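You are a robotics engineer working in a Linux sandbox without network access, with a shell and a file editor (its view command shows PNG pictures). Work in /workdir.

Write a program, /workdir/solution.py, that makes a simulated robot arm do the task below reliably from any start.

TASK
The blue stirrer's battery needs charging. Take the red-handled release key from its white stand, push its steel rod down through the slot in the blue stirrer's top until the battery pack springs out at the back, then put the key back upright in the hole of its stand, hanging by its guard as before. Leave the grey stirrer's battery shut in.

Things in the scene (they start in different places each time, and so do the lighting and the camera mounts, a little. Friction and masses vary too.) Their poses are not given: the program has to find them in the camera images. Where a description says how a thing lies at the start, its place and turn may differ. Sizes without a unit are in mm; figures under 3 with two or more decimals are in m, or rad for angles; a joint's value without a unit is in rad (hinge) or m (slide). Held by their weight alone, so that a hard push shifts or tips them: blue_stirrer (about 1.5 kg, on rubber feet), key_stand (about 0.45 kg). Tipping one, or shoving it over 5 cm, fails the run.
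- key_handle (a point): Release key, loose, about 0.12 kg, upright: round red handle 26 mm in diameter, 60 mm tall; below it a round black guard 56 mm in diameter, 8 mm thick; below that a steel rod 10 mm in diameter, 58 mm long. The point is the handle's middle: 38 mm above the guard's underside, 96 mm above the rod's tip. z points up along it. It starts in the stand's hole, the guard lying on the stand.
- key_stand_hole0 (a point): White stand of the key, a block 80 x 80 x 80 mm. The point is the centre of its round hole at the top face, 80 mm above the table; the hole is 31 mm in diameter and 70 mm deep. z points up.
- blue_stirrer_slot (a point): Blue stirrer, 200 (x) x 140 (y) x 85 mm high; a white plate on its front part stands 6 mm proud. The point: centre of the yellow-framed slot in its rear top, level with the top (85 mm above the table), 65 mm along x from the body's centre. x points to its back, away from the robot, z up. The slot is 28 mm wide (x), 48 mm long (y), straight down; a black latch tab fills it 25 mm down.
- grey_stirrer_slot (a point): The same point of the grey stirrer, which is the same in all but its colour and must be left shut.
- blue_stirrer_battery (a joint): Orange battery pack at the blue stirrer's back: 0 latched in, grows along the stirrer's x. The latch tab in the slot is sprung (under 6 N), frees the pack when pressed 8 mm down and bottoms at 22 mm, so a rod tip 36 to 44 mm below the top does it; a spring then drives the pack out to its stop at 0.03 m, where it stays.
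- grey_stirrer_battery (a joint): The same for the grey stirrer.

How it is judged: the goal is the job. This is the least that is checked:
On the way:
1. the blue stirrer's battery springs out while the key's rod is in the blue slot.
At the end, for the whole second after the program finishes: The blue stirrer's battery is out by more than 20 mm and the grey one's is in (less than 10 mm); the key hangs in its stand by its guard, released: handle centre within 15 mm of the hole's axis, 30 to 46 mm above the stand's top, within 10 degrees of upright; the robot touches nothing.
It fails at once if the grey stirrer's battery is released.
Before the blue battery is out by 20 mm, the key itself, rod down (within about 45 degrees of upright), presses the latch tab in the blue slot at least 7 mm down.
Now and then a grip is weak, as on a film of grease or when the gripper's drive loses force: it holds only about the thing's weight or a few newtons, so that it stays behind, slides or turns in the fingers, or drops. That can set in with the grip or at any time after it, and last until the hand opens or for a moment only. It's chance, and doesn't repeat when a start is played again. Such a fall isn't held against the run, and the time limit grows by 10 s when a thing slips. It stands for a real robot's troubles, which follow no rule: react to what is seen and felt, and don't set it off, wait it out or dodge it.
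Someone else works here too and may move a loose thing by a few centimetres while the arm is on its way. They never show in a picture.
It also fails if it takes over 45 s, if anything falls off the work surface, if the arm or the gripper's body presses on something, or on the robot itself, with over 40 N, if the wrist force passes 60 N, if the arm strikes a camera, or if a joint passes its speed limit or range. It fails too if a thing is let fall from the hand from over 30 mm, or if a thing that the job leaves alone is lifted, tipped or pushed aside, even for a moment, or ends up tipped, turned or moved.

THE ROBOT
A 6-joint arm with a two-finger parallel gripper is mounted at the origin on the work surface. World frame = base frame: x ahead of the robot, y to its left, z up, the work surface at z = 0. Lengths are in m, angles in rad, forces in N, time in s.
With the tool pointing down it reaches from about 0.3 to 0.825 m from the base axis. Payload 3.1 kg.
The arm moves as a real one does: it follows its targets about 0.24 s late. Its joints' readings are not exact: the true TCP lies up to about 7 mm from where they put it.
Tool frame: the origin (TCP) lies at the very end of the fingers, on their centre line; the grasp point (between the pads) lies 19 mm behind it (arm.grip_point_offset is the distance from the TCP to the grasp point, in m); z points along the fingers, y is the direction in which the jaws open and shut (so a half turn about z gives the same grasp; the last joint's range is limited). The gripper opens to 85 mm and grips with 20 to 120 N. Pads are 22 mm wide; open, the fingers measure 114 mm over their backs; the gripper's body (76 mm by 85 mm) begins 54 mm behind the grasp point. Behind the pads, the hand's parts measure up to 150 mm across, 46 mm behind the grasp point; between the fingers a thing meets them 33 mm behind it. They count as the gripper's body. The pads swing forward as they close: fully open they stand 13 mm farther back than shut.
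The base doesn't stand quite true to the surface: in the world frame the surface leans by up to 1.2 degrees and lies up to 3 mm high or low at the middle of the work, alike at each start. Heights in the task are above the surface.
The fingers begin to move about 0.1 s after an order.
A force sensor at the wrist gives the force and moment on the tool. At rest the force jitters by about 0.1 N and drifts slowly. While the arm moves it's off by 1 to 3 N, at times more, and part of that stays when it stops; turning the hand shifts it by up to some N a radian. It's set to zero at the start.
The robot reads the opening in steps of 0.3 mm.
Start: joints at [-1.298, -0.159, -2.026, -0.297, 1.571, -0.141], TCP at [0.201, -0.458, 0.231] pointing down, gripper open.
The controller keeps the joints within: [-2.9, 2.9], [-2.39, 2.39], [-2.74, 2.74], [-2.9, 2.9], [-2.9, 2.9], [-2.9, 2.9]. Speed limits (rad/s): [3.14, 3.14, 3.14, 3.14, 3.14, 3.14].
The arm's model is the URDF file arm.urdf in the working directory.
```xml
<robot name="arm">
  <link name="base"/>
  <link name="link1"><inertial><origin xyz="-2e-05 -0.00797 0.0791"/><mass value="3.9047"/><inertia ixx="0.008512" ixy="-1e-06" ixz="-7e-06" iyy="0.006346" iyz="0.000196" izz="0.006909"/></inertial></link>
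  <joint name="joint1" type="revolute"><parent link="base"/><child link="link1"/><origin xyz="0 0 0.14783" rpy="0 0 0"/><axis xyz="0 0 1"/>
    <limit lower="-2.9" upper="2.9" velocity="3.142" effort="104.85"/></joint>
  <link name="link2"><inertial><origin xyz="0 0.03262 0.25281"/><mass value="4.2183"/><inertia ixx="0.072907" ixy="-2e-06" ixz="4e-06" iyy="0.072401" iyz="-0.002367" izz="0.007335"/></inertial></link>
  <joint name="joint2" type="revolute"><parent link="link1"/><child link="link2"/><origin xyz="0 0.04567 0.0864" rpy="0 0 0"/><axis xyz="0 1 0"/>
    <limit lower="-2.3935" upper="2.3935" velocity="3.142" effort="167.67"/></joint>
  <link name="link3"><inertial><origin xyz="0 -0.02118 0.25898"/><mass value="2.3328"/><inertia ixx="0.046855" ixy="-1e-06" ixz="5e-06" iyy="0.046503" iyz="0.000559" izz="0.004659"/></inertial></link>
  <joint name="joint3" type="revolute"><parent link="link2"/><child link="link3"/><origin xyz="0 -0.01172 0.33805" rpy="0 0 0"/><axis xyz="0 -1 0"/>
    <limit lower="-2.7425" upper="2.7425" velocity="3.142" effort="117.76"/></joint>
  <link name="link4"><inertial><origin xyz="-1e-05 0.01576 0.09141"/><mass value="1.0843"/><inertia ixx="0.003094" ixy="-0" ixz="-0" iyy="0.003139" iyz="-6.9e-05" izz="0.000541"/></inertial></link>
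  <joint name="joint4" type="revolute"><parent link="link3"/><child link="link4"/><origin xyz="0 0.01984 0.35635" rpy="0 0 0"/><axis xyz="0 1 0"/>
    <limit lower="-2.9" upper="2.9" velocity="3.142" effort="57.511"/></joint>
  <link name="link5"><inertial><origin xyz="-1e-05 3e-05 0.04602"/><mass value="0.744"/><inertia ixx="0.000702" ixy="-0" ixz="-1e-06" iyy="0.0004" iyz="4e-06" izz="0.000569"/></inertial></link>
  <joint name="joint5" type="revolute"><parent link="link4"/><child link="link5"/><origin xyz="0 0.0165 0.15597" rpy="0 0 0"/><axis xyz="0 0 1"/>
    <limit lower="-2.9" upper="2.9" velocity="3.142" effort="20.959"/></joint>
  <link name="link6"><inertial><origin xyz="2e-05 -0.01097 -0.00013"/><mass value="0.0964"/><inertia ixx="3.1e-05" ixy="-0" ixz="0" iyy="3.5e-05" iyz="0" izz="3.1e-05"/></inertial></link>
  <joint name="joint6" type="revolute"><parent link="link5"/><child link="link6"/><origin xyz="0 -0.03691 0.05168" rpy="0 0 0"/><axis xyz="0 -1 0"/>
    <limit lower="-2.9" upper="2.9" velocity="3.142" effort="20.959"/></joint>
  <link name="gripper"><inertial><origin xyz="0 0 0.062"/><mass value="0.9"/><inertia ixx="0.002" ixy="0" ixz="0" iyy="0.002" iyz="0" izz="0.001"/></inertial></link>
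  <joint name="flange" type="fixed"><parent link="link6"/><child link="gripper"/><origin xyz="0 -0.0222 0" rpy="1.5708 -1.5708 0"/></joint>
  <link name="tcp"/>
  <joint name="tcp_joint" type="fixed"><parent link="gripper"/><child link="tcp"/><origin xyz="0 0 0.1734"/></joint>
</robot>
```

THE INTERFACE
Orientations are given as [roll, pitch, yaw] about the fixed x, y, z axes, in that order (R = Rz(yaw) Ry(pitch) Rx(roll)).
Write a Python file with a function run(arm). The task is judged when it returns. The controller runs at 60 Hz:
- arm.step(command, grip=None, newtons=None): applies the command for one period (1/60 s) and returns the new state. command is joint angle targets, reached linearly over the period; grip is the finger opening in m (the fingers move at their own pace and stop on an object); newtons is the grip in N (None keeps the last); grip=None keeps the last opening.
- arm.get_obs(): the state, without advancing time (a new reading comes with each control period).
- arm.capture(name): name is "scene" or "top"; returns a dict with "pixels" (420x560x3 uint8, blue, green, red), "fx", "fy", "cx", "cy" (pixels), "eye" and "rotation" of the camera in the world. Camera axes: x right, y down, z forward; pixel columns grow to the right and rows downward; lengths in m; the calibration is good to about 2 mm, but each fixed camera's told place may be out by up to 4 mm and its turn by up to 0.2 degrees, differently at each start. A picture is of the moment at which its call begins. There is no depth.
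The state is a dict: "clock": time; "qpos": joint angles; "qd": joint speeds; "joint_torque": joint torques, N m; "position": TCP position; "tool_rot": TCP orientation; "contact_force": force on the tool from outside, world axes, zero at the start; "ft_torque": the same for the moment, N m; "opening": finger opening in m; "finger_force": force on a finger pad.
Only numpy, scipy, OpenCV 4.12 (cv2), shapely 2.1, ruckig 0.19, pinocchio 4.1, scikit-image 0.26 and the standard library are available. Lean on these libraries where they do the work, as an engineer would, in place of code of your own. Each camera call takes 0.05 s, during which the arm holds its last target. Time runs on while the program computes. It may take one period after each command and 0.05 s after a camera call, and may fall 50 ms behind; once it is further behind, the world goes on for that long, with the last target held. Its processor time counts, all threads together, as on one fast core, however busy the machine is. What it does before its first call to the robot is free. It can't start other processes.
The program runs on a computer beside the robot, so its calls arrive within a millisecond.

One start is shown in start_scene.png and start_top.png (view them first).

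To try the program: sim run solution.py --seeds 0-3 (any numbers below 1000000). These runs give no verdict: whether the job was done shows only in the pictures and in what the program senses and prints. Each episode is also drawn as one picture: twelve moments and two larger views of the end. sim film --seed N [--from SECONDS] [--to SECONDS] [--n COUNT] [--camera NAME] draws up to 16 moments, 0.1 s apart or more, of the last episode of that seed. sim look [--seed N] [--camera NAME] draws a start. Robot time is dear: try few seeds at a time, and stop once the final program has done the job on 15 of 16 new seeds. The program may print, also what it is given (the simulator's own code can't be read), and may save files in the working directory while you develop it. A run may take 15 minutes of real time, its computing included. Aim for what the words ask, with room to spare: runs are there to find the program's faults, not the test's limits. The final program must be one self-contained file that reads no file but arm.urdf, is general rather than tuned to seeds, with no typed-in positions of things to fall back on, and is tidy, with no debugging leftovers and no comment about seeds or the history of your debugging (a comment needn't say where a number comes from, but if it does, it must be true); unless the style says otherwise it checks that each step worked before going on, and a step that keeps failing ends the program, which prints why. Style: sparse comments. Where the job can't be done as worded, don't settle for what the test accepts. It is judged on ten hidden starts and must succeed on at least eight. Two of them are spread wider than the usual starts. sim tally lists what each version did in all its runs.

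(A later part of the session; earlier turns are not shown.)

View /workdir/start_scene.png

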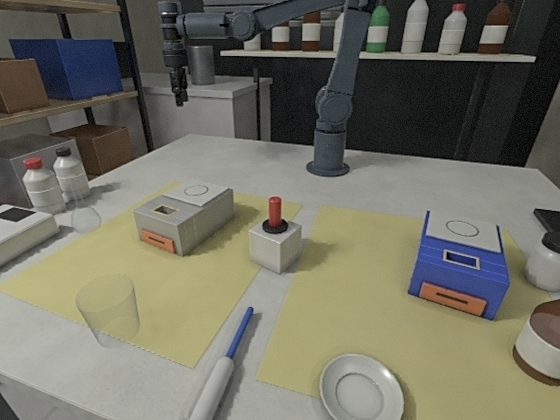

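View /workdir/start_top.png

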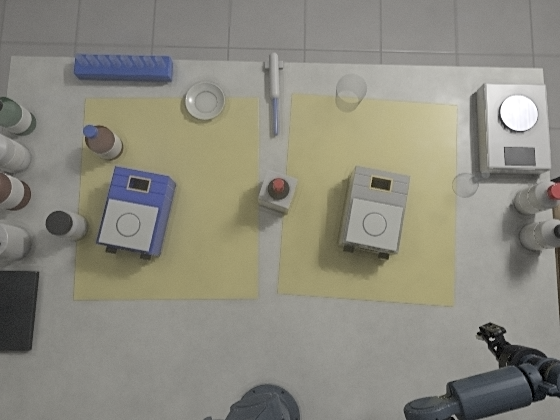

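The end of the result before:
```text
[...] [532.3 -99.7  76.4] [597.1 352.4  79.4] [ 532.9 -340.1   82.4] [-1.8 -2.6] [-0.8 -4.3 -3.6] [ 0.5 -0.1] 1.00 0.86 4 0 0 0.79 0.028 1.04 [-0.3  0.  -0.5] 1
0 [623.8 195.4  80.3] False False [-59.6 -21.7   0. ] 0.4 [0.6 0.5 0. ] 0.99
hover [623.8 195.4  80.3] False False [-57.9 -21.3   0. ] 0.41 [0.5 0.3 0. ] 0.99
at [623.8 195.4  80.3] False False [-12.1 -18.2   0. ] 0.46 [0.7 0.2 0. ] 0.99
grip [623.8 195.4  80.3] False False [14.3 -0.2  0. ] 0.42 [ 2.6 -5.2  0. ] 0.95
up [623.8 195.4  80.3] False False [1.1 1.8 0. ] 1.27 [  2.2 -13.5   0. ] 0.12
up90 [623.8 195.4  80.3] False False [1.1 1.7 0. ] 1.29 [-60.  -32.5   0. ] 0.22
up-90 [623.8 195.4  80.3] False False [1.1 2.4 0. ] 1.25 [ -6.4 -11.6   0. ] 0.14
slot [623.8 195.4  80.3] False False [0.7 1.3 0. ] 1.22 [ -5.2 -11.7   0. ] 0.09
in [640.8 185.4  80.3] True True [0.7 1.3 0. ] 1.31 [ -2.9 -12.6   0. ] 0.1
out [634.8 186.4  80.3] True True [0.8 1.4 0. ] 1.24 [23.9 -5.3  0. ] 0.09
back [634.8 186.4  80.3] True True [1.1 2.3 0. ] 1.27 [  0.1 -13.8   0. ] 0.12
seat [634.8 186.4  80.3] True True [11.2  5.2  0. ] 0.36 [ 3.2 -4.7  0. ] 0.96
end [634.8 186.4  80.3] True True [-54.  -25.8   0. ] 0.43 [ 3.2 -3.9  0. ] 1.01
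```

```bash
cd /workdir; PYTHONPATH=dev python - <<'E'
from ed import rep
rep("""        if score > 0.5:
            self.hole = hole
        return score > 0.5""","""        if score > 0.6:
            self.hole = hole
        return score > 0.6""","return origin if score > 0.5 else None","return origin if score > 0.45 else None")
E
cat > dev/shim.py <<'E'

import pickle as _pk
np.set_printoptions(precision=1,suppress=True,linewidth=200)
_run=run;_G={}
class _Arm:
    def __init__(s,a): s.a=a;s.C=[];s.L=[];s.drop=False;s.g=.085
    def get_obs(s): return s.a.get_obs()
    def capture(s,n):
        o=s.a.get_obs();c=s.a.capture(n);s.C.append([n,c,o,[]]);return c
    def step(s,q,**k):
        k=_fault(s,k)
        o=s.a.step(q,**k);s.L.append((q,o));return o
def _fault(s,k): return k
def _p(*a): print('  %.2f'%_G['a'].get_obs()['clock'],*a)
def _mark(*m): _G['a'].C[-1][3].append(m)
def _wrap(o,n,f):
    g=o[n] if isinstance(o,dict) else getattr(o,n)
    def w(*a,**k):
        r=g(*a,**k);f(r,*a);return r
    o.__setitem__(n,w) if isinstance(o,dict) else setattr(o,n,w)
_wrap(globals(),'find_hand_offset',lambda r,v,h,o:(_p('hand',r[0]*1e3,'%.2f'%r[1]),_mark('hand',h.translation+r[0],h.rotation.copy(),o)))
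_wrap(globals(),'find_hole',lambda r,v,n,*a:(_p('hole',(r[0]-n)*1e3,'%.2f'%r[1]),_mark('pt',r[0])))
_wrap(globals(),'maximise',lambda r,*a:_G.__setitem__('s',r[1]))
_wrap(globals(),'track_slot',lambda r,v,n,*a:_G.__setitem__('t',((r[0]-n)*1e3,round(r[2],2))))
_wrap(Bench,'update_slot',lambda r,b,v:(_p('slot',*_G['t']),_mark('pt',b.blue.slot)))
_wrap(Bench,'key_in_stand',lambda r,b,*a:(_p('key',None if r is None else (r-b.hole)*1e3,'%.2f'%_G['s']),r is not None and _mark('key',r,UP)))
_wrap(Bench,'find_fallen_key',lambda r,b,*a:r and (_p('fallen',r[0]*1e3,r[1]*100),_mark('key',*r),_G['a'].C[-2][3].append(('key',*r))))
_wrap(Job,'note_grasp',lambda r,j,*a:_p('grasp',j.held[0]*1e3,j.held[1]*100,'off',j.robot.offset*1e3))
_wrap(Job,'inspect_key',lambda r,j,*a:(_p('held',j.held[0]*1e3,'%.1f deg slid %.1f s %.2f ff %.0f'%(np.degrees(np.arctan2(j.held[1][0],-j.held[1][2])),r[1]*1e3,_G['s'],j.robot.state['finger_force'])),_mark('key',*j.key_pose(j.robot.forward(_G['a'].C[-1][2]['qpos'])))))
_wrap(Job,'lower_tip',lambda r,j,*a:_p('depth %.1f'%(r*1e3),j.robot.state['contact_force']))
_wrap(Job,'regrip',lambda r,j,*a:_p('REGRIP',r,j.robot.state['finger_force']))
def run(arm):
    a=_G['a']=_Arm(arm)
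    try: _run(a)
    finally:
        n='dev/log/%.5f.pkl'%a.C[0][1]['eye'][0];print(n);_pk.dump((a.C,a.L),open(n,'wb'))
E
mkdir -p dev/log; cat > dev/go <<'E'
#!/bin/bash
cd /workdir; cat solution.py dev/shim.py $2 > dev/trial.py; sim run dev/trial.py --seeds $1 | tee -a dev/all.txt > dev/last.txt; grep -v "drawn" dev/last.txt | sed 's/(forces smoothed.*limit)//'
E
chmod +x dev/go; cat > dev/show.py <<'E'
import sys,pickle;sys.path.insert(0,'.')
import solution as S,numpy as np,cv2
T=[]
for f in sys.argv[1:]:
  C,L=pickle.load(open('dev/log/%s.pkl'%f,'rb'))
  for n,c,o,M in C[2:]:
    v=S.View(c);ctr=o['position']-[0,0,.05]
    for m in M:
        if m[0]=='key' and np.linalg.norm(m[1]-ctr)>.08: ctr=m[1]
    u=v.project(ctr).round();u=np.clip(u,0,[559,419]);im=cv2.resize(cv2.getRectSubPix(c['pixels'],(91,131),tuple(u)),None,fx=3,fy=3,interpolation=2)
    def dot(P):
        for p in np.atleast_2d(P): cv2.circle(im,tuple(((v.project(p)-u+[45.5,65.5])*3).astype(int)),1,(0,255,0),-1)
    for m in M:
        if m[0]=='pt':dot(m[1])
        if m[0]=='hand':dot(np.array([(x,s*(m[3]/2+y),-S.pad_setback(m[3])) for x in(-.011,.011) for s in(-1,1) for y in (0,.013)])@m[2].T+m[1])
        if m[0]=='key':
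            si=S.unit(v.eye-m[1]);a=m[2];sd=S.unit(np.cross(a,si));B=np.array([sd,a,np.cross(sd,a)*np.sign(a@si)])
            for p in S.KEY_OUTLINES:dot((m[1]+p@B)[::2])
    T.append(cv2.putText(im,'%.1f'%o['clock'],(3,18),0,.6,(0,255,255),2))
T+=[T[0]*0]*(-len(T)%8)
cv2.imwrite('dev/z.png',np.vstack([np.hstack(T[i:i+8]) for i in range(0,len(T),8)]))
E
time dev/go 0-3
```

```text
seed 0: ran (17.16 s, 0.24 s of it while the program computed)
  peaks : {'wrist_N': 5.31, 'joint_speed': 0.39}
  printed:
      2.83 hand [-3.4 -6.1  7.9] 0.46
      2.83 key [-0.1 -0.3  0. ] 0.77
      4.51 key [-0.9 -0.5  0. ] 0.66
      5.17 key [ 4.6 -2.5  0. ] 0.51
      5.17 grasp [-3.2 -0.  25. ] [   0.1    0.  -100. ] off [ 2.3 -5.6 11.4]
      6.21 held [-3.6  0.  25.4] 0.5 deg slid 0.9 s 0.66 ff 69
      6.21 slot [0. 0. 0.] 0.87
      7.66 held [-3.9  0.  26.1] -0.4 deg slid 0.9 s 0.63 ff 69
      7.66 slot [0. 0. 0.] 0.86
      9.59 depth 39.1 [-1.4 -1.6  1.7]
      9.64 held [-4.3  0.  29.3] 1.9 deg slid 4.3 s 0.37 ff 69
      11.96 held [-3.5  0.  25.6] 0.1 deg slid 4.6 s 0.66 ff 69
      11.96 hole [4.4 0.3 0. ] 1.41
      14.47 depth 58.6 [-3.2 -2.2  5.2]
      14.53 held [-2.7  0.  25.5] -0.7 deg slid 1.6 s 0.50 ff 70
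      15.86 key [2.2 0.5 0. ] 0.77
    done: the blue battery is out and the key hangs in its stand
    dev/log/0.33180.pkl
seed 1: ran (36.7 s, 0.62 s of it while the program computed)
  peaks : {'wrist_N': 18.17, 'joint_speed': 0.46}
  printed:
      2.77 hand [  0.5 -13.7   2. ] 0.38
      2.77 key [-0.3  0.5  0. ] 0.98
      4.53 key [ 0.3 -0.3  0. ] 0.82
      5.20 key [-1.   1.3  0. ] 0.58
      5.20 grasp [ 2.2 -0.  20.3] [   0.    0. -100.] off [ -2.1 -14.    0.8]
    6.7 s: the key slipped out of the hand
      7.43 key [-3.8 -1.3  0. ] 0.98
      8.45 hand [-4.3  1.6 10.9] 0.38
      8.45 key [-3.6 -0.5  0. ] 1.00
      10.18 key [ 0.2 -2.   0. ] 0.80
      10.85 key [ 1.8 -1.1  0. ] 0.53
      10.85 grasp [-1.4 -0.  22.5] [   0.1    0.  -100. ] off [ -4.4 -12.2  12.7]
      11.88 held [-3.6  0.  21. ] 2.3 deg slid 4.7 s 0.55 ff 65
      11.88 slot [0. 0. 0.] 0.82
      13.77 held [-10.2   0.   25.1] 0.5 deg slid 6.3 s 0.66 ff 65
      13.82 slot [0. 0. 0.] 0.82
      15.73 depth 39.1 [0.9 1.1 1.7]
      15.84 held [-11.2   0.   -6.3] 52.1 deg slid 70.9 s 0.45 ff 65
    the key is slipping; gripping it afresh on the latch
      18.21 depth 15.6 [-5.  -1.1 15.6]
      18.62 REGRIP True 67.2885075405975
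      18.68 held [-16.5   0.   -5.6] 38.8 deg slid 11.0 s 0.55 ff 67
      21.24 held [-13.8   0.   19. ] 9.3 deg slid 47.2 s 0.63 ff 67
      21.29 hole [3.5 2.9 0. ] 1.38
      22.71 held [-12.5   0.   20.1] 2.9 deg slid 7.9 s 0.72 ff 68
      22.71 hole [ 0.5 -0.8  0. ] 1.46
      23.62 held [-11.1   0.   22.4] 1.7 deg slid 3.5 s 0.71 ff 68
      23.62 hole [-0.5 -0.   0. ] 1.47
      24.91 depth 3.8 [ 0.2  0.9 14.1]
      24.96 held [-10.7   0.   22.4] 0.4 deg slid 1.8 s 0.76 ff 69
    25.0 s: the key did not go down into the stand
      26.18 held [-11.9   0.   21.9] 1.3 deg slid 2.2 s 0.67 ff 68
      26.18 hole [0.3 0.1 0. ] 1.46
      27.51 depth 3.2 [-0.3  0.7 14.3]
      27.56 held [-11.2   0.   22.9] 0.1 deg slid 2.2 s 0.79 ff 69
    27.6 s: the key did not go down into the stand
      28.77 held [-11.7   0.   22. ] 0.6 deg slid 1.4 s 0.65 ff 68
      28.77 hole [-0. -0.  0.] 1.46
      30.11 depth 3.3 [-1.8  0.4 15.2]
      30.16 held [-11.4   0.   23. ] -0.0 deg slid 1.4 s 0.78 ff 69
    30.2 s: the key did not go down into the stand
      31.34 held [-11.9   0.   23. ] 1.1 deg slid 1.6 s 0.64 ff 68
      31.34 hole [0.2 0.  0. ] 1.46
      32.69 depth 4.4 [-2.3  0.2 14.9]
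      32.74 held [-11.3   0.   22.4] 0.5 deg slid 1.4 s 0.80 ff 70
    32.7 s: the key did not go down into the stand
      33.92 held [-10.2   0.   23. ] 2.4 deg slid 1.0 s 0.66 ff 68
      33.92 hole [-0.2 -0.1  0. ] 1.46
      35.27 depth 4.5 [-0.9  0.9 13.9]
      35.33 held [-11.8   0.   23. ] 0.8 deg slid 0.1 s 0.78 ff 69
    35.3 s: the key did not go down into the stand
    stopped: the key did not go down into the stand, again and again
    dev/log/0.31602.pkl
seed 2: ran (16.29 s, 0.34 s of it while the program computed)
  peaks : {'wrist_N': 18.26, 'joint_speed': 0.38}; upsets: ['blue_stirrer was moved 19 mm at 8.1 s']
  printed:
      2.71 hand [-0.4 -3.1  3.1] 0.55
      2.71 key [0.4 0.3 0. ] 0.99
      4.31 key [0.1 0.2 0. ] 0.88
      4.97 key [-0.5  0.   0. ] 0.61
      4.97 grasp [-0.7  0.  21.2] [   0.1    0.  -100. ] off [-0.7 -3.2  2.9]
      6.01 held [-0.1  0.  21.4] -0.3 deg slid 0.9 s 0.82 ff 69
      6.01 slot [0. 0. 0.] 0.86
      7.59 held [ 0.4  0.  21.1] -0.1 deg slid 0.4 s 0.75 ff 69
      7.59 slot [0. 0. 0.] 0.85
      8.97 depth 1.8 [-3.9 -1.2 16.8]
      9.03 held [-1.3  0.  22.7] -1.9 deg slid 1.5 s 0.70 ff 71
      11.21 held [ 0.3  0.  20.7] -0.1 deg slid 2.0 s 0.80 ff 69
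      11.21 hole [0.8 1.6 0. ] 1.27
      13.61 depth 57.2 [-2.4 -0.5  6.6]
      13.66 held [-0.6  0.  19.8] 0.7 deg slid 2.0 s 0.73 ff 70
      14.99 key [1.5 0.2 0. ] 1.03
    done: the blue battery is out and the key hangs in its stand
    dev/log/0.32556.pkl
seed 3: ran (21.57 s, 4.18 s of it while the program computed)
  peaks : {'wrist_N': 3.73, 'joint_speed': 0.58}; upsets: ['blue_stirrer was moved 25 mm at 1.4 s']
  printed:
      2.77 hand [-0.7 -4.6  4.4] 0.52
      2.77 key [0.8 0.1 0. ] 1.05
      4.41 key [-1.   0.2  0. ] 0.82
      5.08 key [1.7 0.9 0. ] 0.65
      5.08 grasp [-3.2 -0.  23.7] [   0.5    0.  -100. ] off [ 3.5 -3.3  6.8]
      6.11 held [-3.4  0.  24.1] 0.4 deg slid 0.5 s 0.77 ff 69
      6.11 slot [-13.  22.   0.] 0.71
      7.67 held [-4.6  0.  23.4] 0.9 deg slid 1.8 s 0.91 ff 69
      7.67 slot [0. 0. 0.] 0.68
      9.62 depth 39.3 [ 0.9 -0.3  2. ]
      9.68 held [-5.3  0.  31. ] -7.3 deg slid 10.4 s 0.66 ff 69
    the key is slipping; gripping it afresh on the latch
      10.72 depth 28.9 [ 0.4 -0.4 -2.4]
      11.31 REGRIP False 0.36176822148441473
    11.8 s: the key slipped out of the hand
      12.78 key None 0.05
      14.51 slot [ 0. -1.  0.] 0.91
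      15.18 fallen [ 525.1 -427.8   29.2] [ -6.1  95.6 -28.6]
    14.4 s: the hand cannot get at the key where it lies
      15.53 key None 0.06
      15.68 slot [0. 0. 0.] 0.91
      16.38 fallen [ 525.  -427.9   29.2] [ -5.8  95.5 -29.1]
    15.6 s: the hand cannot get at the key where it lies
      16.73 key None 0.06
      16.88 slot [0. 0. 0.] 0.91
      17.60 fallen [ 525.  -427.9   29.1] [ -6.2  95.4 -29.3]
    16.8 s: the hand cannot get at the key where it lies
      17.95 key None 0.06
      18.10 slot [0. 0. 0.] 0.91
      18.91 fallen [ 524.8 -428.1   29. ] [ -6.1  95.3 -29.5]
    18.0 s: the hand cannot get at the key where it lies
      19.26 key None 0.06
      19.41 slot [0. 0. 0.] 0.91
      20.20 fallen [ 525.  -427.6   29.1] [ -6.   95.5 -29. ]
    19.3 s: the hand cannot get at the key where it lies
    stopped: the hand cannot get at the key where it lies, again and again
    dev/log/0.33986.pkl
4 run

real	2m10.522s
user	0m0.067s
sys	0m0.028s
```

```bash
cd /workdir; python dev/show.py 0.33180 0.31602 0.33986
```

View /workdir/dev/z.png

```bash
cd /workdir; sim film --seed 3 --from 9 --to 12.5 --n 16; python - <<'E'
import pickle,numpy as np
np.set_printoptions(precision=1,suppress=True)
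C,L=pickle.load(open('dev/log/0.33986.pkl','rb'))
for q,o in L[::2]:
    if 10.5<o['clock']<11.6:print('%.2f'%o['clock'],o['position']*1e3,o['contact_force'],'%.1f %.1f'%(o['opening']*1e3,o['finger_force']))
E
```

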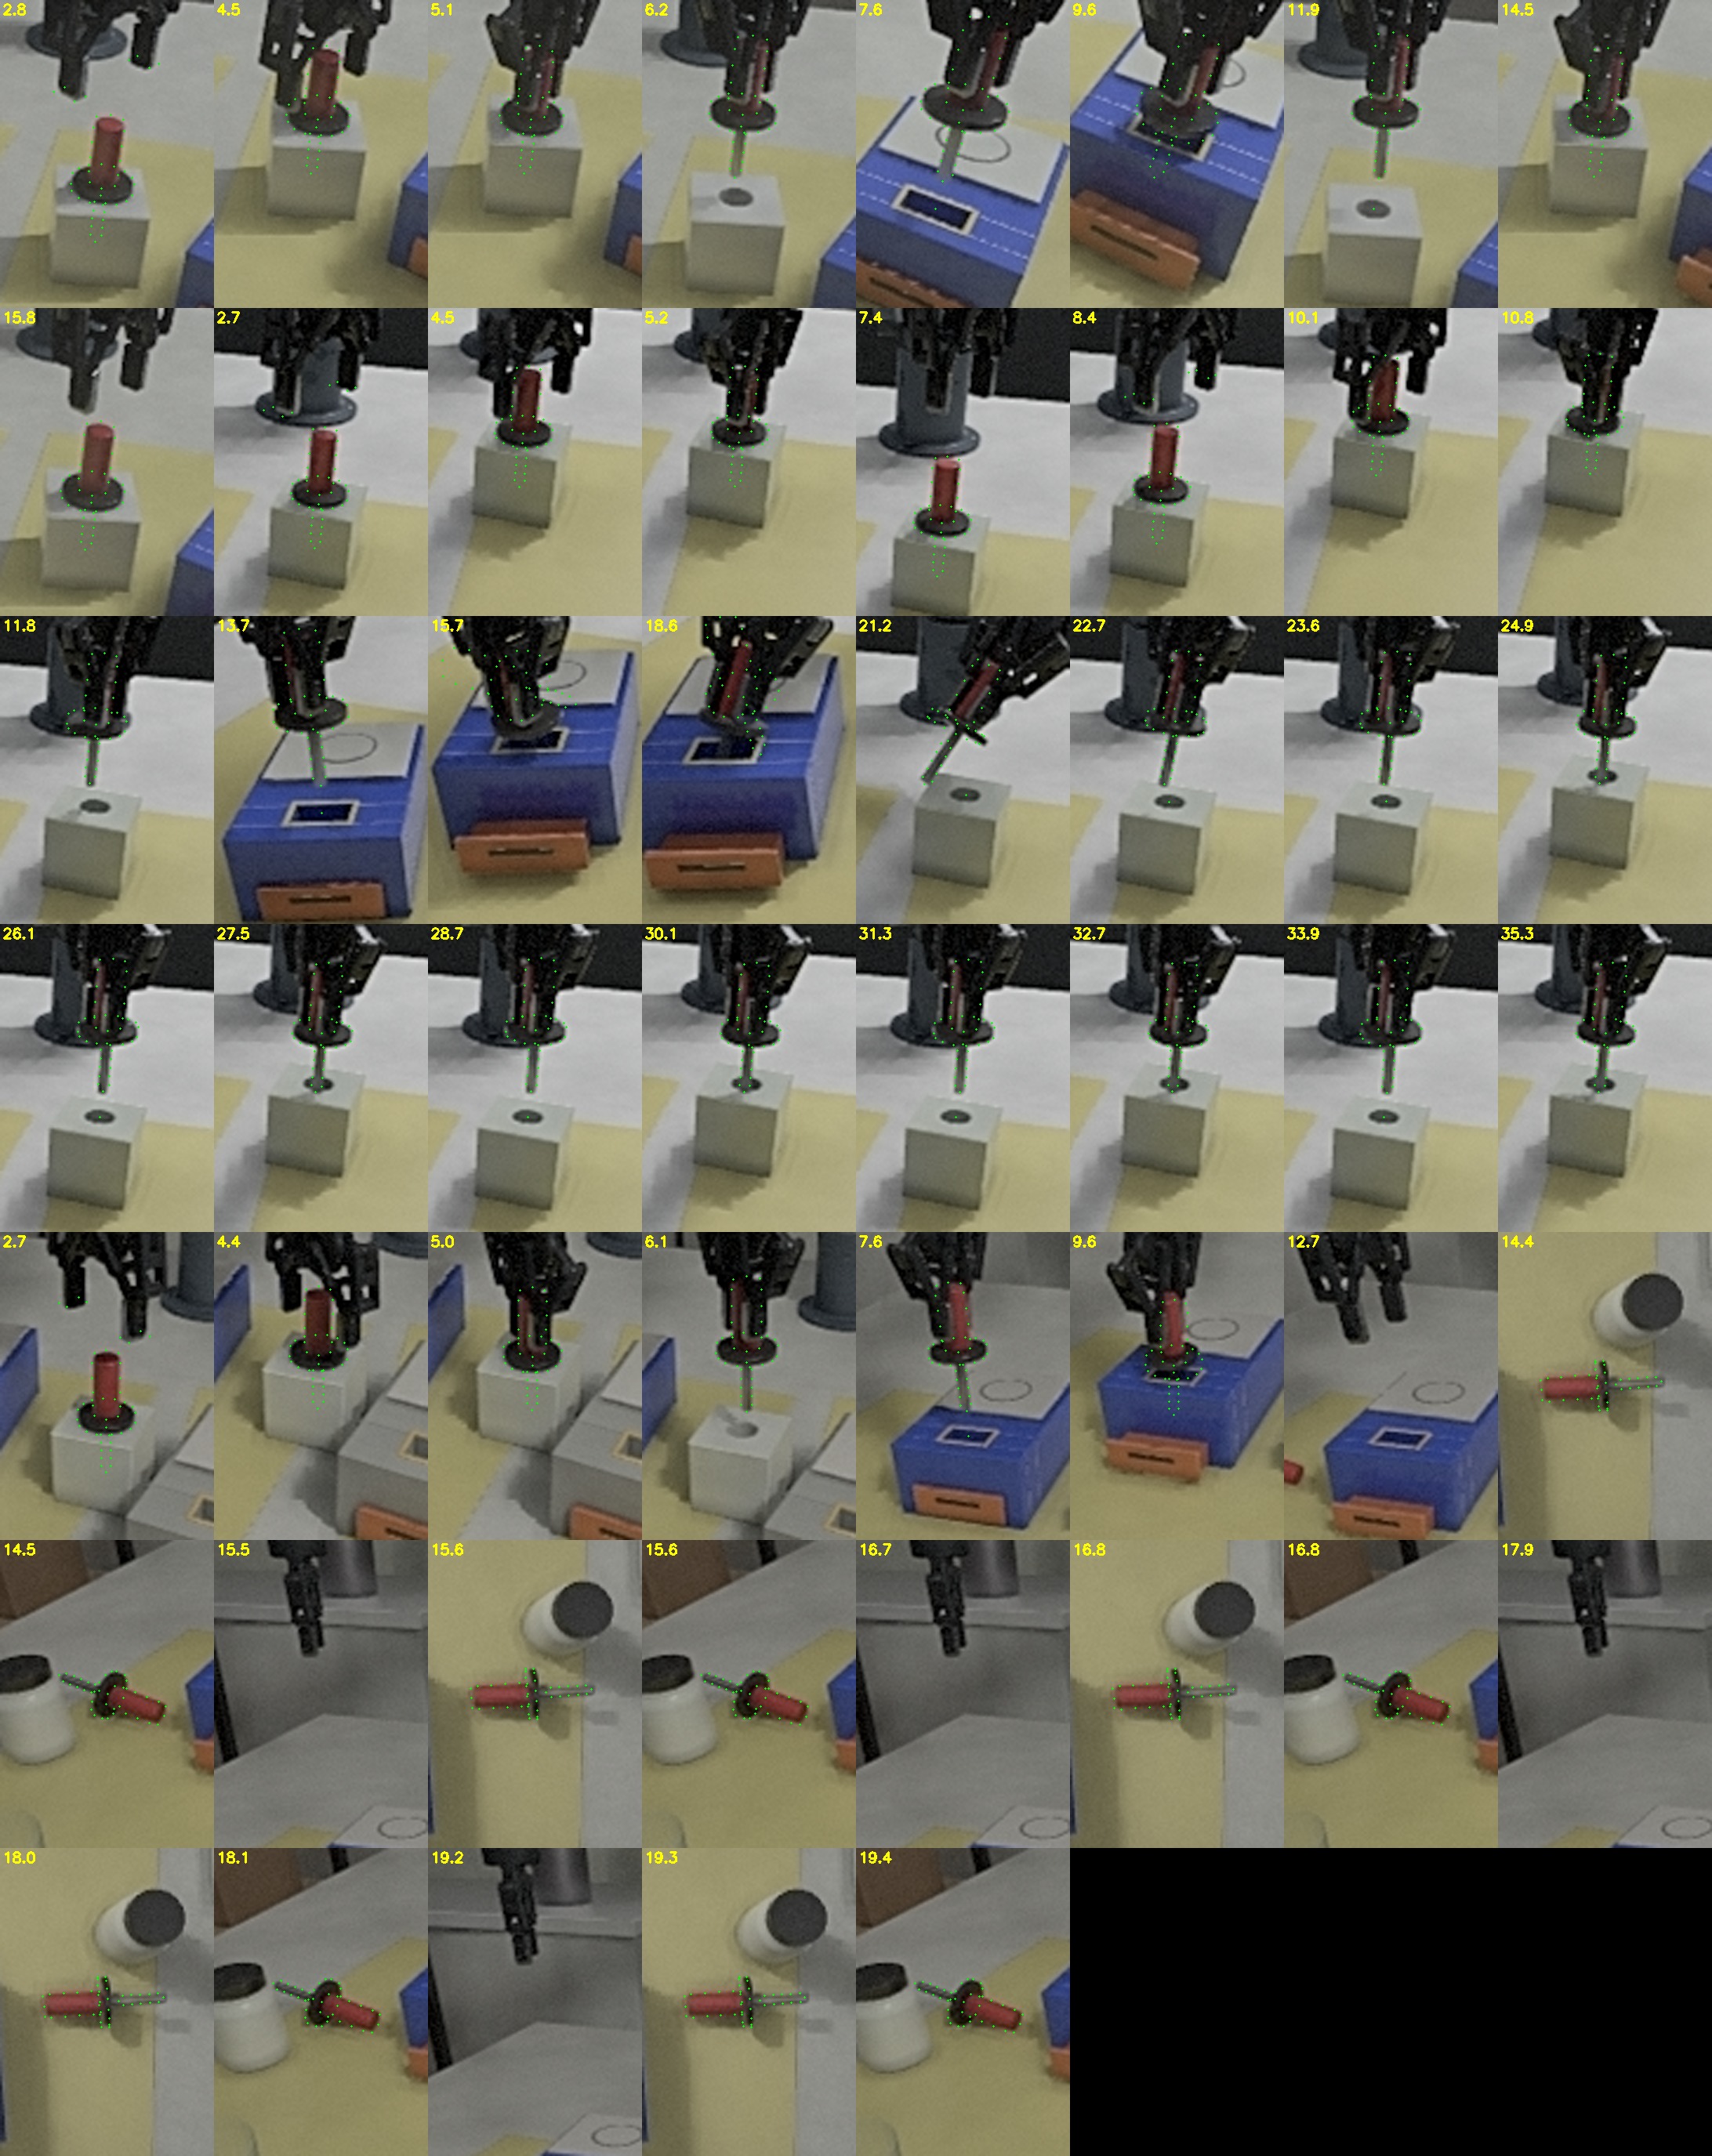

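```text
picture: /workdir/pics/part_0_3.png
10.51 [ 522.7 -221.2  133.8] [-0.4 -0.2 -0.5] 24.7 68.9
10.54 [ 522.8 -221.4  134.8] [ 0.   0.  -0.5] 24.7 68.8
10.57 [ 522.9 -221.6  135.4] [-0.1 -0.1 -1.9] 24.7 68.8
10.61 [ 522.9 -221.7  135.9] [ 0.2 -0.4 -2. ] 24.7 68.8
10.64 [ 523.  -221.8  136.4] [-0.3 -0.4 -2.2] 24.7 68.8
10.68 [ 523.1 -222.   136.9] [-0.1 -0.4 -2.2] 24.7 68.8
10.71 [ 523.2 -222.1  137.4] [ 0.2 -0.4 -1.8] 24.7 68.8
10.74 [ 523.3 -222.3  137.7] [ 0.3 -0.3 -2. ] 24.7 68.8
10.78 [ 523.4 -222.4  138.1] [-0.1 -0.3 -2.1] 24.7 68.8
10.81 [ 523.5 -222.5  138.3] [-0.1 -0.2 -1.8] 24.7 68.8
10.84 [ 523.6 -222.5  138.5] [ 0.  -0.1 -2. ] 25.8 3.9
10.88 [ 523.7 -222.6  138.9] [ 0.1 -0.4 -0.5] 30.5 0.0
10.91 [ 523.9 -222.8  139.3] [ 0.1 -0.3  0.1] 33.6 0.0
10.94 [ 524.1 -222.9  139.7] [ 0.2 -0.4 -0.1] 33.9 0.0
10.97 [ 524.1 -222.9  139.8] [ 0.1 -0.3 -0.4] 33.9 0.0
11.01 [ 524.  -222.9  139.8] [ 0.2  0.1 -0.5] 30.5 0.0
11.04 [ 524.  -222.9  139.7] [-0.1 -0.2 -0.4] 25.5 0.0
11.07 [ 524.  -222.9  139.7] [ 0.  -0.2 -0.7] 20.6 0.0
11.11 [ 523.9 -223.   139.7] [-0.  -0.3 -0.4] 15.7 0.0
11.14 [ 524.  -222.9  139.7] [ 0.3 -0.3 -0.7] 10.7 0.0
11.18 [ 523.9 -222.9  139.6] [-0.1 -0.2 -0.6] 5.8 0.0
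11.21 [ 523.9 -222.9  139.7] [ 0.2 -0.1 -0.5] 1.2 0.0
11.24 [ 524.  -223.1  139.8] [-2.1 -4.7  3. ] 0.0 1.7
11.28 [ 524.5 -222.7  140.2] [0.3 0.1 0.6] 0.0 0.3
11.31 [ 524.3 -222.7  140. ] [ 0.6  0.7 -0. ] 0.0 0.4
11.34 [ 524.3 -222.7  139.9] [0.3 0.1 0.2] 0.0 0.5
11.38 [ 524.3 -222.8  140.1] [-0.1 -0.2  0.5] 0.0 0.4
11.41 [ 524.3 -222.9  140.1] [ 0.2 -0.2  0.7] 0.0 0.4
11.44 [ 524.3 -222.8  140. ] [-0.1  0.   0.1] 3.5 0.6
11.47 [ 524.2 -222.7  139.9] [-0.1  0.2 -0. ] 8.4 0.4
11.51 [ 524.3 -222.9  140.1] [-0.1 -0.5  0. ] 13.3 0.3
11.54 [ 524.2 -223.   139.9] [-0.3 -0.6 -0.1] 18.3 0.2
11.57 [ 524.1 -223.1  139.9] [-0.5 -0.5 -0.4] 23.2 0.2
```

```bash
cd /workdir; PYTHONPATH=dev python - <<'E'
from ed import rep
s=open('solution.py').read()
a=s.index('def find_hand_offset');b=s.index('@dataclass\nclass Stirrer')
s=s[:a]+s[b:]
s=s[:s.index('class Job:')]+'''class Job:
    def __init__(self, arm, model):
        self.robot = Robot(arm, model)
        self.bench = Bench(arm)
        self.held = None  # the key's pose in the tool frame
        self.key_astray = False  # lost or badly held, so it must go back to its stand first
        self.battery_out = False
        self.presses = self.missed_grips = 0

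    def run(self):
        setbacks = []
        while True:
            try:
                if self.held is None and self.key_astray:
                    self.recover_key()
                if self.held is None:
                    self.take_from_stand()
                if self.wants_press() and not self.key_astray:
                    self.press_latch()
                self.hang_up()
            except Setback as setback:
                print(f"{self.robot.state['clock']:.1f} s: {setback}")
                setbacks.append(str(setback))
                if setbacks.count(str(setback)) > TRIES:
                    raise Failure(f"{setback}, again and again") from None
            if self.held is None and not self.key_astray and not self.wants_press():
                break
        if not self.battery_out:
            raise Failure("the battery was not seen to come out; the key is back in its stand")

    def wants_press(self):
        return not self.battery_out and self.presses < TRIES

    def rod_tip(self, hand):
        return hand.act(self.held[0] - ROD_LENGTH * self.held[1])

    def note_grasp(self, origin, axis):
        hand, between_jaws = self.robot.hand(), np.array([1.0, 0.0, 1.0])
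        self.held = hand.actInv(origin) * between_jaws, unit(hand.rotation.T @ axis * between_jaws)

    def carrying(self, rotation, tip):
        """The hand pose near rotation that holds the key upright with its rod's end at tip."""
        origin, axis = self.held
        rotation = pin.Quaternion.FromTwoVectors(rotation @ axis, UP).matrix() @ rotation
        return pin.SE3(rotation, tip + ROD_LENGTH * UP - rotation @ origin)

    def facing_camera(self, place, skew):
        """Downward hand rotations whose jaws are turned by skew from square to the scene camera."""
        sight = self.bench.eye - place
        return [turn(UP, np.arctan2(sight[1], sight[0]) + angle) @ np.diag([1.0, -1.0, -1.0])
                for angle in (skew, -skew, np.pi + skew, np.pi - skew)]

    def room(self, q):
        """Least gap between the things and the hand or wrist."""
        hand, spheres = self.robot.forward(q), hand_spheres(RELEASE)
        gaps = self.bench.clearance(spheres[:, :3] @ hand.rotation.T + hand.translation) - spheres[:, 3]
        return min(gaps.min(), self.wrist_room(q))

    def wrist_room(self, q):
        return self.bench.clearance(self.robot.wrist_points(q)).min() - 0.06

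    def nearest_pose(self, hands, descent):
        """Of hand poses with room to descend, the one with the least joint travel, and its joints."""
        robot = self.robot
        options = [(hand, q) for hand in hands if (q := robot.posture(hand)) is not None]
        for hand, q in sorted(options, key=lambda o: np.linalg.norm(o[1] - robot.target)):
            low = robot.inverse(shifted(hand, -descent * UP), q)
            if low is not None and self.room(low) > 0.003:
                return hand, q
        raise Failure("the arm cannot reach the place")

    def travel(self, hand, q):
        """Go straight to a pose above the things, or by a higher way if the wrist must turn far."""
        robot = self.robot
        if np.any(abs(q - robot.target)[3:] > [0.8, 0.5, 2.0]):
            robot.rise_to(SAFE_HEIGHT)
            above = robot.posture(shifted(hand, max(SAFE_HEIGHT - hand.translation[2], 0) * UP))
            robot.swing(q if above is None else above, settle=0)
        if not robot.line(hand, speed=0.55, force=14.0):
            robot.rise_to(robot.aim().translation[2] + 0.03)
            raise Setback("the hand met something on its way")

    def let_go(self):
        """Open, back away and look whether the key hangs in its stand."""
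        robot = self.robot
        self.held = None
        robot.open(RELEASE)
        robot.rise_to(self.bench.hole[2] + 0.1)
        robot.wait(0.4)
        seen = self.bench.key_in_stand(self.bench.look("scene"))
        self.key_astray = seen is None or np.linalg.norm(seen - self.bench.hole) > 0.015

    def check_grip(self):
        if not self.robot.holds_key():
            self.let_go()
            raise Setback("the key slipped out of the hand")

    def inspect_key(self, blind=np.zeros(3)):
        """Measure the key in the plane between the jaws; return the view and how far the key slid.

        blind is the direction along the pads in which the hand's place was unknown at the grasp:
        a key found off centre then tells of the hand's offset and not of a slip.
        """
        self.check_grip()
        hand, view = self.robot.hand(), self.bench.look("scene")
        origin, axis = self.held
        crosswise = np.cross(axis, [0, 1, 0])

        def pose(x):
            axes = np.cos(x[..., 2:]) * axis + np.sin(x[..., 2:]) * crosswise
            return origin + HANDLE_MIDDLE * (axis - axes) + x[..., :1] * crosswise + x[..., 1:2] * axes, axes

        def score(x):
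            origins, axes = pose(x)
            return key_score(view, origins @ hand.rotation.T + hand.translation - x[:, :1] * blind,
                             axes @ hand.rotation.T) - 3 * abs(x[:, 0]) - 0.2 * abs(x[:, 2])

        span = np.array([0.011, 0.006, 0.06])
        x, best = maximise(score, -span, span, 200)
        far, far_best = maximise(score, [-0.015, -0.05, -0.9], [0.015, 0.025, 0.9], 2500)
        if far_best > best + 0.05:
            x, best = far, far_best
        self.check_grip()
        if best < 0.45:
            return view, 0.0
        self.held = pose(x)
        self.robot.offset = self.robot.offset - x[0] * blind
        return view, np.hypot(x[1], ROD_LENGTH * x[2])

    def insist_on_firm_grip(self, slid):
        if slid > 0.007 or self.robot.grip_is_weak():
            self.key_astray = True
            raise Setback("the grip is failing, so the key goes back for a new one")

    def take_from_stand(self):
        robot, bench = self.robot, self.bench
        grasp_height, approach = (HANDLE_MIDDLE - PAD_CENTRE) * UP, 0.07 * UP
        above = bench.hole + grasp_height + approach
        skew = np.pi / 3 * (self.missed_grips % 2)
        hover, q = self.nearest_pose([pin.SE3(r, above) for r in self.facing_camera(above, skew)], approach[2])
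        robot.tick(grip=OPEN)
        self.travel(hover, q)
        origin = bench.key_in_stand(bench.look("scene"))
        if origin is None:
            self.key_astray = True
            raise Setback("the key is not in its stand")
        bench.hole = origin
        grasp = pin.SE3(hover.rotation, origin + grasp_height)
        robot.line(shifted(grasp, approach), settle=0)
        arrived = robot.line(grasp, speed=0.08, force=7.0)
        seen = bench.key_in_stand(bench.look("scene")) if arrived else None
        if seen is None or np.linalg.norm(seen - origin) > 0.004:
            robot.line(shifted(grasp, approach), force=40.0)
            raise Setback("the key was not where the hand came down")
        if not robot.close():
            self.missed_grips += not robot.holds_key()
            self.let_go()
            raise Setback("no firm grip on the key")
        hand, seen = robot.hand(), bench.key_in_stand(bench.look("scene"), 0.02)
        if seen is not None:
            # The jaws have centred the key, which shows the hand's offset in their direction.
            jaws, origin = hand.rotation[:, 1], seen
            robot.offset = robot.offset + jaws * ((seen - hand.translation) @ jaws)
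        self.note_grasp(origin, UP)
        tip = bench.hole + CARRY * UP
        lifted, _ = self.nearest_pose([self.carrying(r, tip) for r in self.facing_camera(tip, SKEW)], 0)
        robot.line(lifted, settle=0.2)
        view, slid = self.inspect_key(blind=hand.rotation[:, 0])
        self.insist_on_firm_grip(slid)
        bench.update_slot(view)

    def bring_over(self, place, update):
        """Hold the rod's tip over place(), looking again until the two agree."""
        robot = self.robot
        self.check_grip()
        tip = place() + CARRY * UP
        robot.rise_to(robot.aim().translation[2] + (tip - self.rod_tip(robot.aim()))[2] - 0.005)
        hands = [self.carrying(rotation, tip) for rotation in self.facing_camera(tip, SKEW)]
        self.travel(*self.nearest_pose(hands, CARRY + ROD_LENGTH))
        for _ in range(TRIES):
            view, _ = self.inspect_key()
            if not update(view):
                robot.line(self.carrying(robot.aim().rotation, place() + 2 * CARRY * UP))
                continue
            hand = robot.hand()
            miss = self.rod_tip(hand) - place()
            if np.linalg.norm(miss[:2]) < 0.008 and angle_between(hand.rotation @ self.held[1], UP) < 0.1:
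                if robot.line(self.carrying(robot.aim().rotation, place() + 0.015 * UP), force=10.0, settle=0):
                    return
            robot.line(self.carrying(robot.aim().rotation, place() + CARRY * UP), force=14.0)
        raise Setback("cannot line the rod up with the opening")

    def lower_tip(self, place, depth, force):
        """Guarded move of the rod's tip to depth below place; return the depth reached."""
        self.robot.line(self.carrying(self.robot.aim().rotation, place - depth * UP), 0.06, force, 0.4)
        return (place - self.rod_tip(self.robot.hand()))[2]

    def learn_from_touch(self, place):
        """A rod that stands on the face beside the opening shows its error along the line of sight."""
        self.inspect_key()
        tip = self.rod_tip(self.robot.hand())
        sight = tip - self.bench.eye
        self.robot.offset = self.robot.offset + sight / sight[2] * np.clip((place - tip)[2], -0.004, 0.004)

    def press_latch(self):
        robot, bench = self.robot, self.bench
        self.bring_over(lambda: bench.blue.slot, bench.update_slot)
        if abs(self.lower_tip(bench.blue.slot, PRESS_DEPTH, 10.0)) < 0.01:
            self.learn_from_touch(bench.blue.slot)
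        self.presses += 1
        lift = (bench.blue.slot - self.rod_tip(robot.aim()))[2] + CARRY
        robot.line(shifted(robot.aim(), lift * UP), force=40.0, settle=0.15)
        self.battery_out = bench.blue_battery_out()
        _, slid = self.inspect_key()
        if not self.battery_out:
            self.insist_on_firm_grip(slid)
            raise Setback("the battery stayed in")

    def hang_up(self):
        bench = self.bench
        self.bring_over(lambda: bench.hole, bench.update_hole)
        depth = self.lower_tip(bench.hole, ROD_LENGTH + 0.003, 5.0)
        self.check_grip()
        if abs(depth) < 0.01:
            self.learn_from_touch(bench.hole)
        seen = bench.key_in_stand(bench.look("scene"))
        if seen is None or np.linalg.norm(seen - bench.hole) > 0.012:
            raise Setback("the key did not go down into the stand")
        self.let_go()
        self.battery_out = self.battery_out or bench.blue_battery_out()
        if self.key_astray:
            raise Setback("the key does not hang in its stand")

    def grasps(self, origin, axis):
        """(rotation, point on the handle, opening) of grasps that clear the things, best first."""
        level = unit(np.cross(axis, UP) + [1e-6, 0, 0])
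        options, outlines, costs = [], [], []
        spheres = {opening: hand_spheres(opening) for opening in (0.06, 0.044)}
        for roll, slant in product(np.radians(np.arange(0, 360, 10)), np.radians([0, 20, 40, 55, 68, 80])):
            jaws = turn(axis, roll) @ level
            fingers = turn(jaws, slant) @ -axis
            if fingers[2] > -0.5:
                continue
            rotation = np.column_stack([turn(jaws, np.pi / 2) @ fingers, jaws, fingers])
            way_in = np.multiply.outer([LEAST_BITE, -0.02, -0.045], fingers)[:, None]
            for along, opening in product((0.034, 0.048), spheres):
                point = origin + along * axis
                options.append((rotation, point, opening))
                outlines.append(point + spheres[opening][:, :3] @ rotation.T + way_in)
                costs.append(0.004 * (slant + 2 * fingers[2]) + 0.1 * (along - opening))
        if not options:
            return []
        room = (self.bench.clearance(np.array(outlines)) - spheres[0.06][:, 3]).min(axis=(1, 2))
        return [options[n] for n in np.argsort(costs - np.minimum(room, 0.012)) if room[n] > -0.003]

    def plan_pick_up(self, origin, axis):
        """(joints well above, hand pose before the grasp, at the grasp, opening) for a fallen key."""
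        robot = self.robot
        for rotation, point, opening in self.grasps(origin, axis):
            plans = []
            for flip in (1, -1):
                grasp = pin.SE3(rotation * [flip, flip, 1], point + PAD_CENTRE * rotation[:, 2])
                before = shifted(grasp, -0.06 * rotation[:, 2])
                high = shifted(before, max(0.2 - before.translation[2], 0) * UP)
                q, q_high = robot.posture(grasp), robot.posture(high)
                if q is not None and q_high is not None and self.wrist_room(q) > 0.01:
                    plans.append((q_high, before, grasp, opening))
            if plans:
                return min(plans, key=lambda plan: abs(plan[0][5]))
        raise Setback("the hand cannot get at the key where it lies")

    def recover_key(self):
        """Find the lost key and, unless it hangs in its stand, take it up."""
        robot, bench = self.robot, self.bench
        robot.rise_to(SAFE_HEIGHT)
        robot.swing(robot.home, settle=0)
        pose = bench.find_fallen_key()
        if pose is None:
            raise Setback("cannot find the key")
        origin, axis = pose
        if angle_between(axis, UP) < 0.17 and abs(origin - bench.hole)[2] < 0.008:
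            bench.hole, self.key_astray = np.r_[origin[:2], bench.hole[2]], False
            return
        q, before, grasp, opening = self.plan_pick_up(origin, axis)
        robot.tick(grip=opening)
        robot.swing(q, settle=0)
        if robot.line(before, speed=0.18, force=10.0, settle=0.3):
            if not robot.line(grasp, speed=0.045, force=4.0):
                robot.line(shifted(robot.aim(), -(pad_setback(opening) + 0.001) * grasp.rotation[:, 2]))
            if np.linalg.norm(robot.hand().translation - grasp.translation) < 0.025 and robot.close():
                self.note_grasp(origin, axis)
                robot.rise_to(SAFE_HEIGHT)
                return
            robot.open(opening)
            robot.line(before, force=40.0, settle=0)
        raise Setback("missed the fallen key")


'''+s[s.index('def run(arm):'):]
open('solution.py','w').write(s)
rep("""LATCH_DEPTH, PRESS_DEPTH = 0.025, 0.041

OPEN, GRIP_FORCE, PAD_CENTRE = 0.085, 70.0, 0.019
HOVER = 0.025
JAW_VIEW_ANGLE = np.radians(35)""","""PRESS_DEPTH = 0.042

OPEN, RELEASE, GRIP_FORCE = 0.085, 0.06, 70.0
PAD_CENTRE, LEAST_BITE = 0.019, 0.007  # reach of the fingertips past the point gripped
CARRY = 0.03  # height of the rod's tip above the slot and the hole
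SAFE_HEIGHT = 0.24
SKEW = np.radians(40)  # turn of the jaws at which the scene camera sees the key slide or tilt""",
"self.progress(speed / length, 1.0 / length)","self.progress(speed / length, 1.3 / length)",
"        self.gripping = False\n\n    def forward","\n    def forward",
"self.gripping and abs","abs","        self.gripping = False\n","","        self.gripping = True\n","",
"def open(self, width=OPEN)","def open(self, width)",
"    def key_in_stand(self",'''    def blue_battery_out(self):
        view = self.look("scene")
        return self.update_slot(view) and (self.blue.battery_out(view) or self.blue.battery_out(self.look("top")))

    def key_in_stand(self''')
E
dev/go 0-3
```

```text
seed 0: stopped at 0.00 s: the program stopped with an error, or used up its computing time (0.0 s)
  peaks : {'wrist_N': 0.0, 'joint_speed': 0.0}
  printed:
    Traceback (most recent call last):
      File "/workdir/dev/trial.py", line 833, in <module>
        _wrap(globals(),'find_hand_offset',lambda r,v,h,o:(_p('hand',r[0]*1e3,'%.2f'%r[1]),_mark('hand',h.translation+r[0],h.rotation.copy(),o)))
        ~~~~~^^^^^^^^^^^^^^^^^^^^^^^^^^^^^^^^^^^^^^^^^^^^^^^^^^^^^^^^^^^^^^^^^^^^^^^^^^^^^^^^^^^^^^^^^^^^^^^^^^^^^^^^^^^^^^^^^^^^^^^^^^^^^^^^^^^^
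      File "/workdir/dev/trial.py", line 829, in _wrap
        g=o[n] if isinstance(o,dict) else getattr(o,n)
          ~^^^
    KeyError: 'find_hand_offset'
seed 1: stopped at 0.00 s: the program stopped with an error, or used up its computing time (0.0 s)
  peaks : {'wrist_N': 0.0, 'joint_speed': 0.0}
  printed:
    Traceback (most recent call last):
      File "/workdir/dev/trial.py", line 833, in <module>
        _wrap(globals(),'find_hand_offset',lambda r,v,h,o:(_p('hand',r[0]*1e3,'%.2f'%r[1]),_mark('hand',h.translation+r[0],h.rotation.copy(),o)))
        ~~~~~^^^^^^^^^^^^^^^^^^^^^^^^^^^^^^^^^^^^^^^^^^^^^^^^^^^^^^^^^^^^^^^^^^^^^^^^^^^^^^^^^^^^^^^^^^^^^^^^^^^^^^^^^^^^^^^^^^^^^^^^^^^^^^^^^^^^
      File "/workdir/dev/trial.py", line 829, in _wrap
        g=o[n] if isinstance(o,dict) else getattr(o,n)
          ~^^^
    KeyError: 'find_hand_offset'
seed 2: stopped at 0.00 s: the program stopped with an error, or used up its computing time (0.0 s)
  peaks : {'wrist_N': 0.0, 'joint_speed': 0.0}
  printed:
    Traceback (most recent call last):
      File "/workdir/dev/trial.py", line 833, in <module>
        _wrap(globals(),'find_hand_offset',lambda r,v,h,o:(_p('hand',r[0]*1e3,'%.2f'%r[1]),_mark('hand',h.translation+r[0],h.rotation.copy(),o)))
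        ~~~~~^^^^^^^^^^^^^^^^^^^^^^^^^^^^^^^^^^^^^^^^^^^^^^^^^^^^^^^^^^^^^^^^^^^^^^^^^^^^^^^^^^^^^^^^^^^^^^^^^^^^^^^^^^^^^^^^^^^^^^^^^^^^^^^^^^^^
      File "/workdir/dev/trial.py", line 829, in _wrap
        g=o[n] if isinstance(o,dict) else getattr(o,n)
          ~^^^
    KeyError: 'find_hand_offset'
seed 3: stopped at 0.00 s: the program stopped with an error, or used up its computing time (0.0 s)
  peaks : {'wrist_N': 0.0, 'joint_speed': 0.0}
  printed:
    Traceback (most recent call last):
      File "/workdir/dev/trial.py", line 833, in <module>
        _wrap(globals(),'find_hand_offset',lambda r,v,h,o:(_p('hand',r[0]*1e3,'%.2f'%r[1]),_mark('hand',h.translation+r[0],h.rotation.copy(),o)))
        ~~~~~^^^^^^^^^^^^^^^^^^^^^^^^^^^^^^^^^^^^^^^^^^^^^^^^^^^^^^^^^^^^^^^^^^^^^^^^^^^^^^^^^^^^^^^^^^^^^^^^^^^^^^^^^^^^^^^^^^^^^^^^^^^^^^^^^^^^
      File "/workdir/dev/trial.py", line 829, in _wrap
        g=o[n] if isinstance(o,dict) else getattr(o,n)
          ~^^^
    KeyError: 'find_hand_offset'
4 run
```

```bash
cd /workdir; sed -i "/find_hand_offset/d;/'regrip'/d" dev/shim.py; cat solution.py dev/shim.py > dev/trial.py; python dev/trial.py && dev/go 0-3
```

```text
seed 0: stopped at 6.06 s: the program stopped with an error, or used up its computing time (6.06 s, 0.26 s of it while the program computed)
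  peaks : {'wrist_N': 3.64, 'joint_speed': 0.43}
  printed:
    Traceback (most recent call last):
      File "/workdir/dev/trial.py", line 844, in run
        try: _run(a)
             ~~~~^^^
      File "/workdir/dev/trial.py", line 809, in run
        Job(arm, model).run()
        ~~~~~~~~~~~~~~~~~~~^^
      File "/workdir/dev/trial.py", line 524, in run
        self.take_from_stand()
        ~~~~~~~~~~~~~~~~~~~~^^
      File "/workdir/dev/trial.py", line 675, in take_from_stand
        view, slid = self.inspect_key(blind=hand.rotation[:, 0])
                     ~~~~~~~~~~~~~~~~^^^^^^^^^^^^^^^^^^^^^^^^^^^
      File "/workdir/dev/trial.py", line 831, in w
        r=g(*a,**k);f(r,*a);return r
                    ~^^^^^^
      File "/workdir/dev/trial.py", line 840, in <lambda>
        _wrap(Job,'inspect_key',lambda r,j,*a:(_p('held',j.held[0]*1e3,'%.1f deg slid %.1f s %.2f ff %.0f'%(np.degrees(np.arctan2(j.held[1][0],-j.held[1][2])),r[1]*1e3,_G['s'],j.robot.state['finger_force'])),_mark('key',*j.key_pose(j.robot.forward(_G['a'].C[-1][2]['qpos'])))))
                                                                                                                                                                                                                             ^^^^^^^^^^
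    AttributeError: 'Job' object has no attribute 'key_pose'
      2.66 key [ 0.6 -0.1  0. ] 0.76
      4.24 key [ 0.5 -0.1  0. ] 0.73
      4.91 key [ 0.2 -5.7  0. ] 0.68
      4.91 grasp [-0.6 -0.  19.4] [   0.1    0.  -100. ] off [ 0.5 -5.7  0. ]
      6.06 held [-3.3  0.  20. ] 0.2 deg slid 0.6 s 0.71 ff 69
    dev/log/0.33180.pkl
seed 1: stopped at 6.06 s: the program stopped with an error, or used up its computing time (6.06 s, 0.36 s of it while the program computed)
  peaks : {'wrist_N': 3.44, 'joint_speed': 0.46}
  printed:
    Traceback (most recent call last):
      File "/workdir/dev/trial.py", line 844, in run
        try: _run(a)
             ~~~~^^^
      File "/workdir/dev/trial.py", line 809, in run
        Job(arm, model).run()
        ~~~~~~~~~~~~~~~~~~~^^
      File "/workdir/dev/trial.py", line 524, in run
        self.take_from_stand()
        ~~~~~~~~~~~~~~~~~~~~^^
      File "/workdir/dev/trial.py", line 675, in take_from_stand
        view, slid = self.inspect_key(blind=hand.rotation[:, 0])
                     ~~~~~~~~~~~~~~~~^^^^^^^^^^^^^^^^^^^^^^^^^^^
      File "/workdir/dev/trial.py", line 831, in w
        r=g(*a,**k);f(r,*a);return r
                    ~^^^^^^
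      File "/workdir/dev/trial.py", line 840, in <lambda>
        _wrap(Job,'inspect_key',lambda r,j,*a:(_p('held',j.held[0]*1e3,'%.1f deg slid %.1f s %.2f ff %.0f'%(np.degrees(np.arctan2(j.held[1][0],-j.held[1][2])),r[1]*1e3,_G['s'],j.robot.state['finger_force'])),_mark('key',*j.key_pose(j.robot.forward(_G['a'].C[-1][2]['qpos'])))))
                                                                                                                                                                                                                             ^^^^^^^^^^
    AttributeError: 'Job' object has no attribute 'key_pose'
      2.64 key [-0.3  0.4  0. ] 0.98
      4.24 key [ 0.8 -0.1  0. ] 0.99
      4.91 key [ 1.2 -7.5  0. ] 0.95
      4.91 grasp [ 0.2 -0.  19.3] [   0.1    0.  -100. ] off [ 0.7 -7.3  0. ]
      6.06 held [-1.1  0.  19. ] 0.3 deg slid 0.4 s 0.71 ff 69
    dev/log/0.31602.pkl
seed 2: stopped at 5.92 s: the program stopped with an error, or used up its computing time (5.92 s, 0.31 s of it while the program computed)
  peaks : {'wrist_N': 3.42, 'joint_speed': 0.39}
  printed:
    Traceback (most recent call last):
      File "/workdir/dev/trial.py", line 844, in run
        try: _run(a)
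             ~~~~^^^
      File "/workdir/dev/trial.py", line 809, in run
        Job(arm, model).run()
        ~~~~~~~~~~~~~~~~~~~^^
      File "/workdir/dev/trial.py", line 524, in run
        self.take_from_stand()
        ~~~~~~~~~~~~~~~~~~~~^^
      File "/workdir/dev/trial.py", line 675, in take_from_stand
        view, slid = self.inspect_key(blind=hand.rotation[:, 0])
                     ~~~~~~~~~~~~~~~~^^^^^^^^^^^^^^^^^^^^^^^^^^^
      File "/workdir/dev/trial.py", line 831, in w
        r=g(*a,**k);f(r,*a);return r
                    ~^^^^^^
      File "/workdir/dev/trial.py", line 840, in <lambda>
        _wrap(Job,'inspect_key',lambda r,j,*a:(_p('held',j.held[0]*1e3,'%.1f deg slid %.1f s %.2f ff %.0f'%(np.degrees(np.arctan2(j.held[1][0],-j.held[1][2])),r[1]*1e3,_G['s'],j.robot.state['finger_force'])),_mark('key',*j.key_pose(j.robot.forward(_G['a'].C[-1][2]['qpos'])))))
                                                                                                                                                                                                                             ^^^^^^^^^^
    AttributeError: 'Job' object has no attribute 'key_pose'
      2.52 key [0.5 0.2 0. ] 1.00
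      4.11 key [-0.  -0.1  0. ] 1.00
      4.78 key [ 0.8 -2.7  0. ] 0.89
      4.78 grasp [-0.3  0.  19.4] [   0.1    0.  -100. ] off [ 0.7 -2.1  0. ]
      5.92 held [ 0.7  0.  19.4] -0.0 deg slid 0.1 s 0.91 ff 69
    dev/log/0.32556.pkl
seed 3: stopped at 5.96 s: the program stopped with an error, or used up its computing time (5.96 s, 0.38 s of it while the program computed)
  peaks : {'wrist_N': 3.45, 'joint_speed': 0.39}; upsets: ['blue_stirrer was moved 25 mm at 1.3 s']
  printed:
    Traceback (most recent call last):
      File "/workdir/dev/trial.py", line 844, in run
        try: _run(a)
             ~~~~^^^
      File "/workdir/dev/trial.py", line 809, in run
        Job(arm, model).run()
        ~~~~~~~~~~~~~~~~~~~^^
      File "/workdir/dev/trial.py", line 524, in run
        self.take_from_stand()
        ~~~~~~~~~~~~~~~~~~~~^^
      File "/workdir/dev/trial.py", line 675, in take_from_stand
        view, slid = self.inspect_key(blind=hand.rotation[:, 0])
                     ~~~~~~~~~~~~~~~~^^^^^^^^^^^^^^^^^^^^^^^^^^^
      File "/workdir/dev/trial.py", line 831, in w
        r=g(*a,**k);f(r,*a);return r
                    ~^^^^^^
      File "/workdir/dev/trial.py", line 840, in <lambda>
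        _wrap(Job,'inspect_key',lambda r,j,*a:(_p('held',j.held[0]*1e3,'%.1f deg slid %.1f s %.2f ff %.0f'%(np.degrees(np.arctan2(j.held[1][0],-j.held[1][2])),r[1]*1e3,_G['s'],j.robot.state['finger_force'])),_mark('key',*j.key_pose(j.robot.forward(_G['a'].C[-1][2]['qpos'])))))
                                                                                                                                                                                                                             ^^^^^^^^^^
    AttributeError: 'Job' object has no attribute 'key_pose'
      2.56 key [ 0.7 -0.1  0. ] 1.04
      4.14 key [-0.2  0.1  0. ] 1.05
      4.81 key [ 1.  -4.3  0. ] 1.00
      4.81 grasp [-0.5  0.  19.4] [   0.1    0.  -100. ] off [ 1.2 -4.1  0. ]
      5.96 held [-2.7  0.  19.9] 0.7 deg slid 0.8 s 0.91 ff 69
    dev/log/0.33986.pkl
4 run
```

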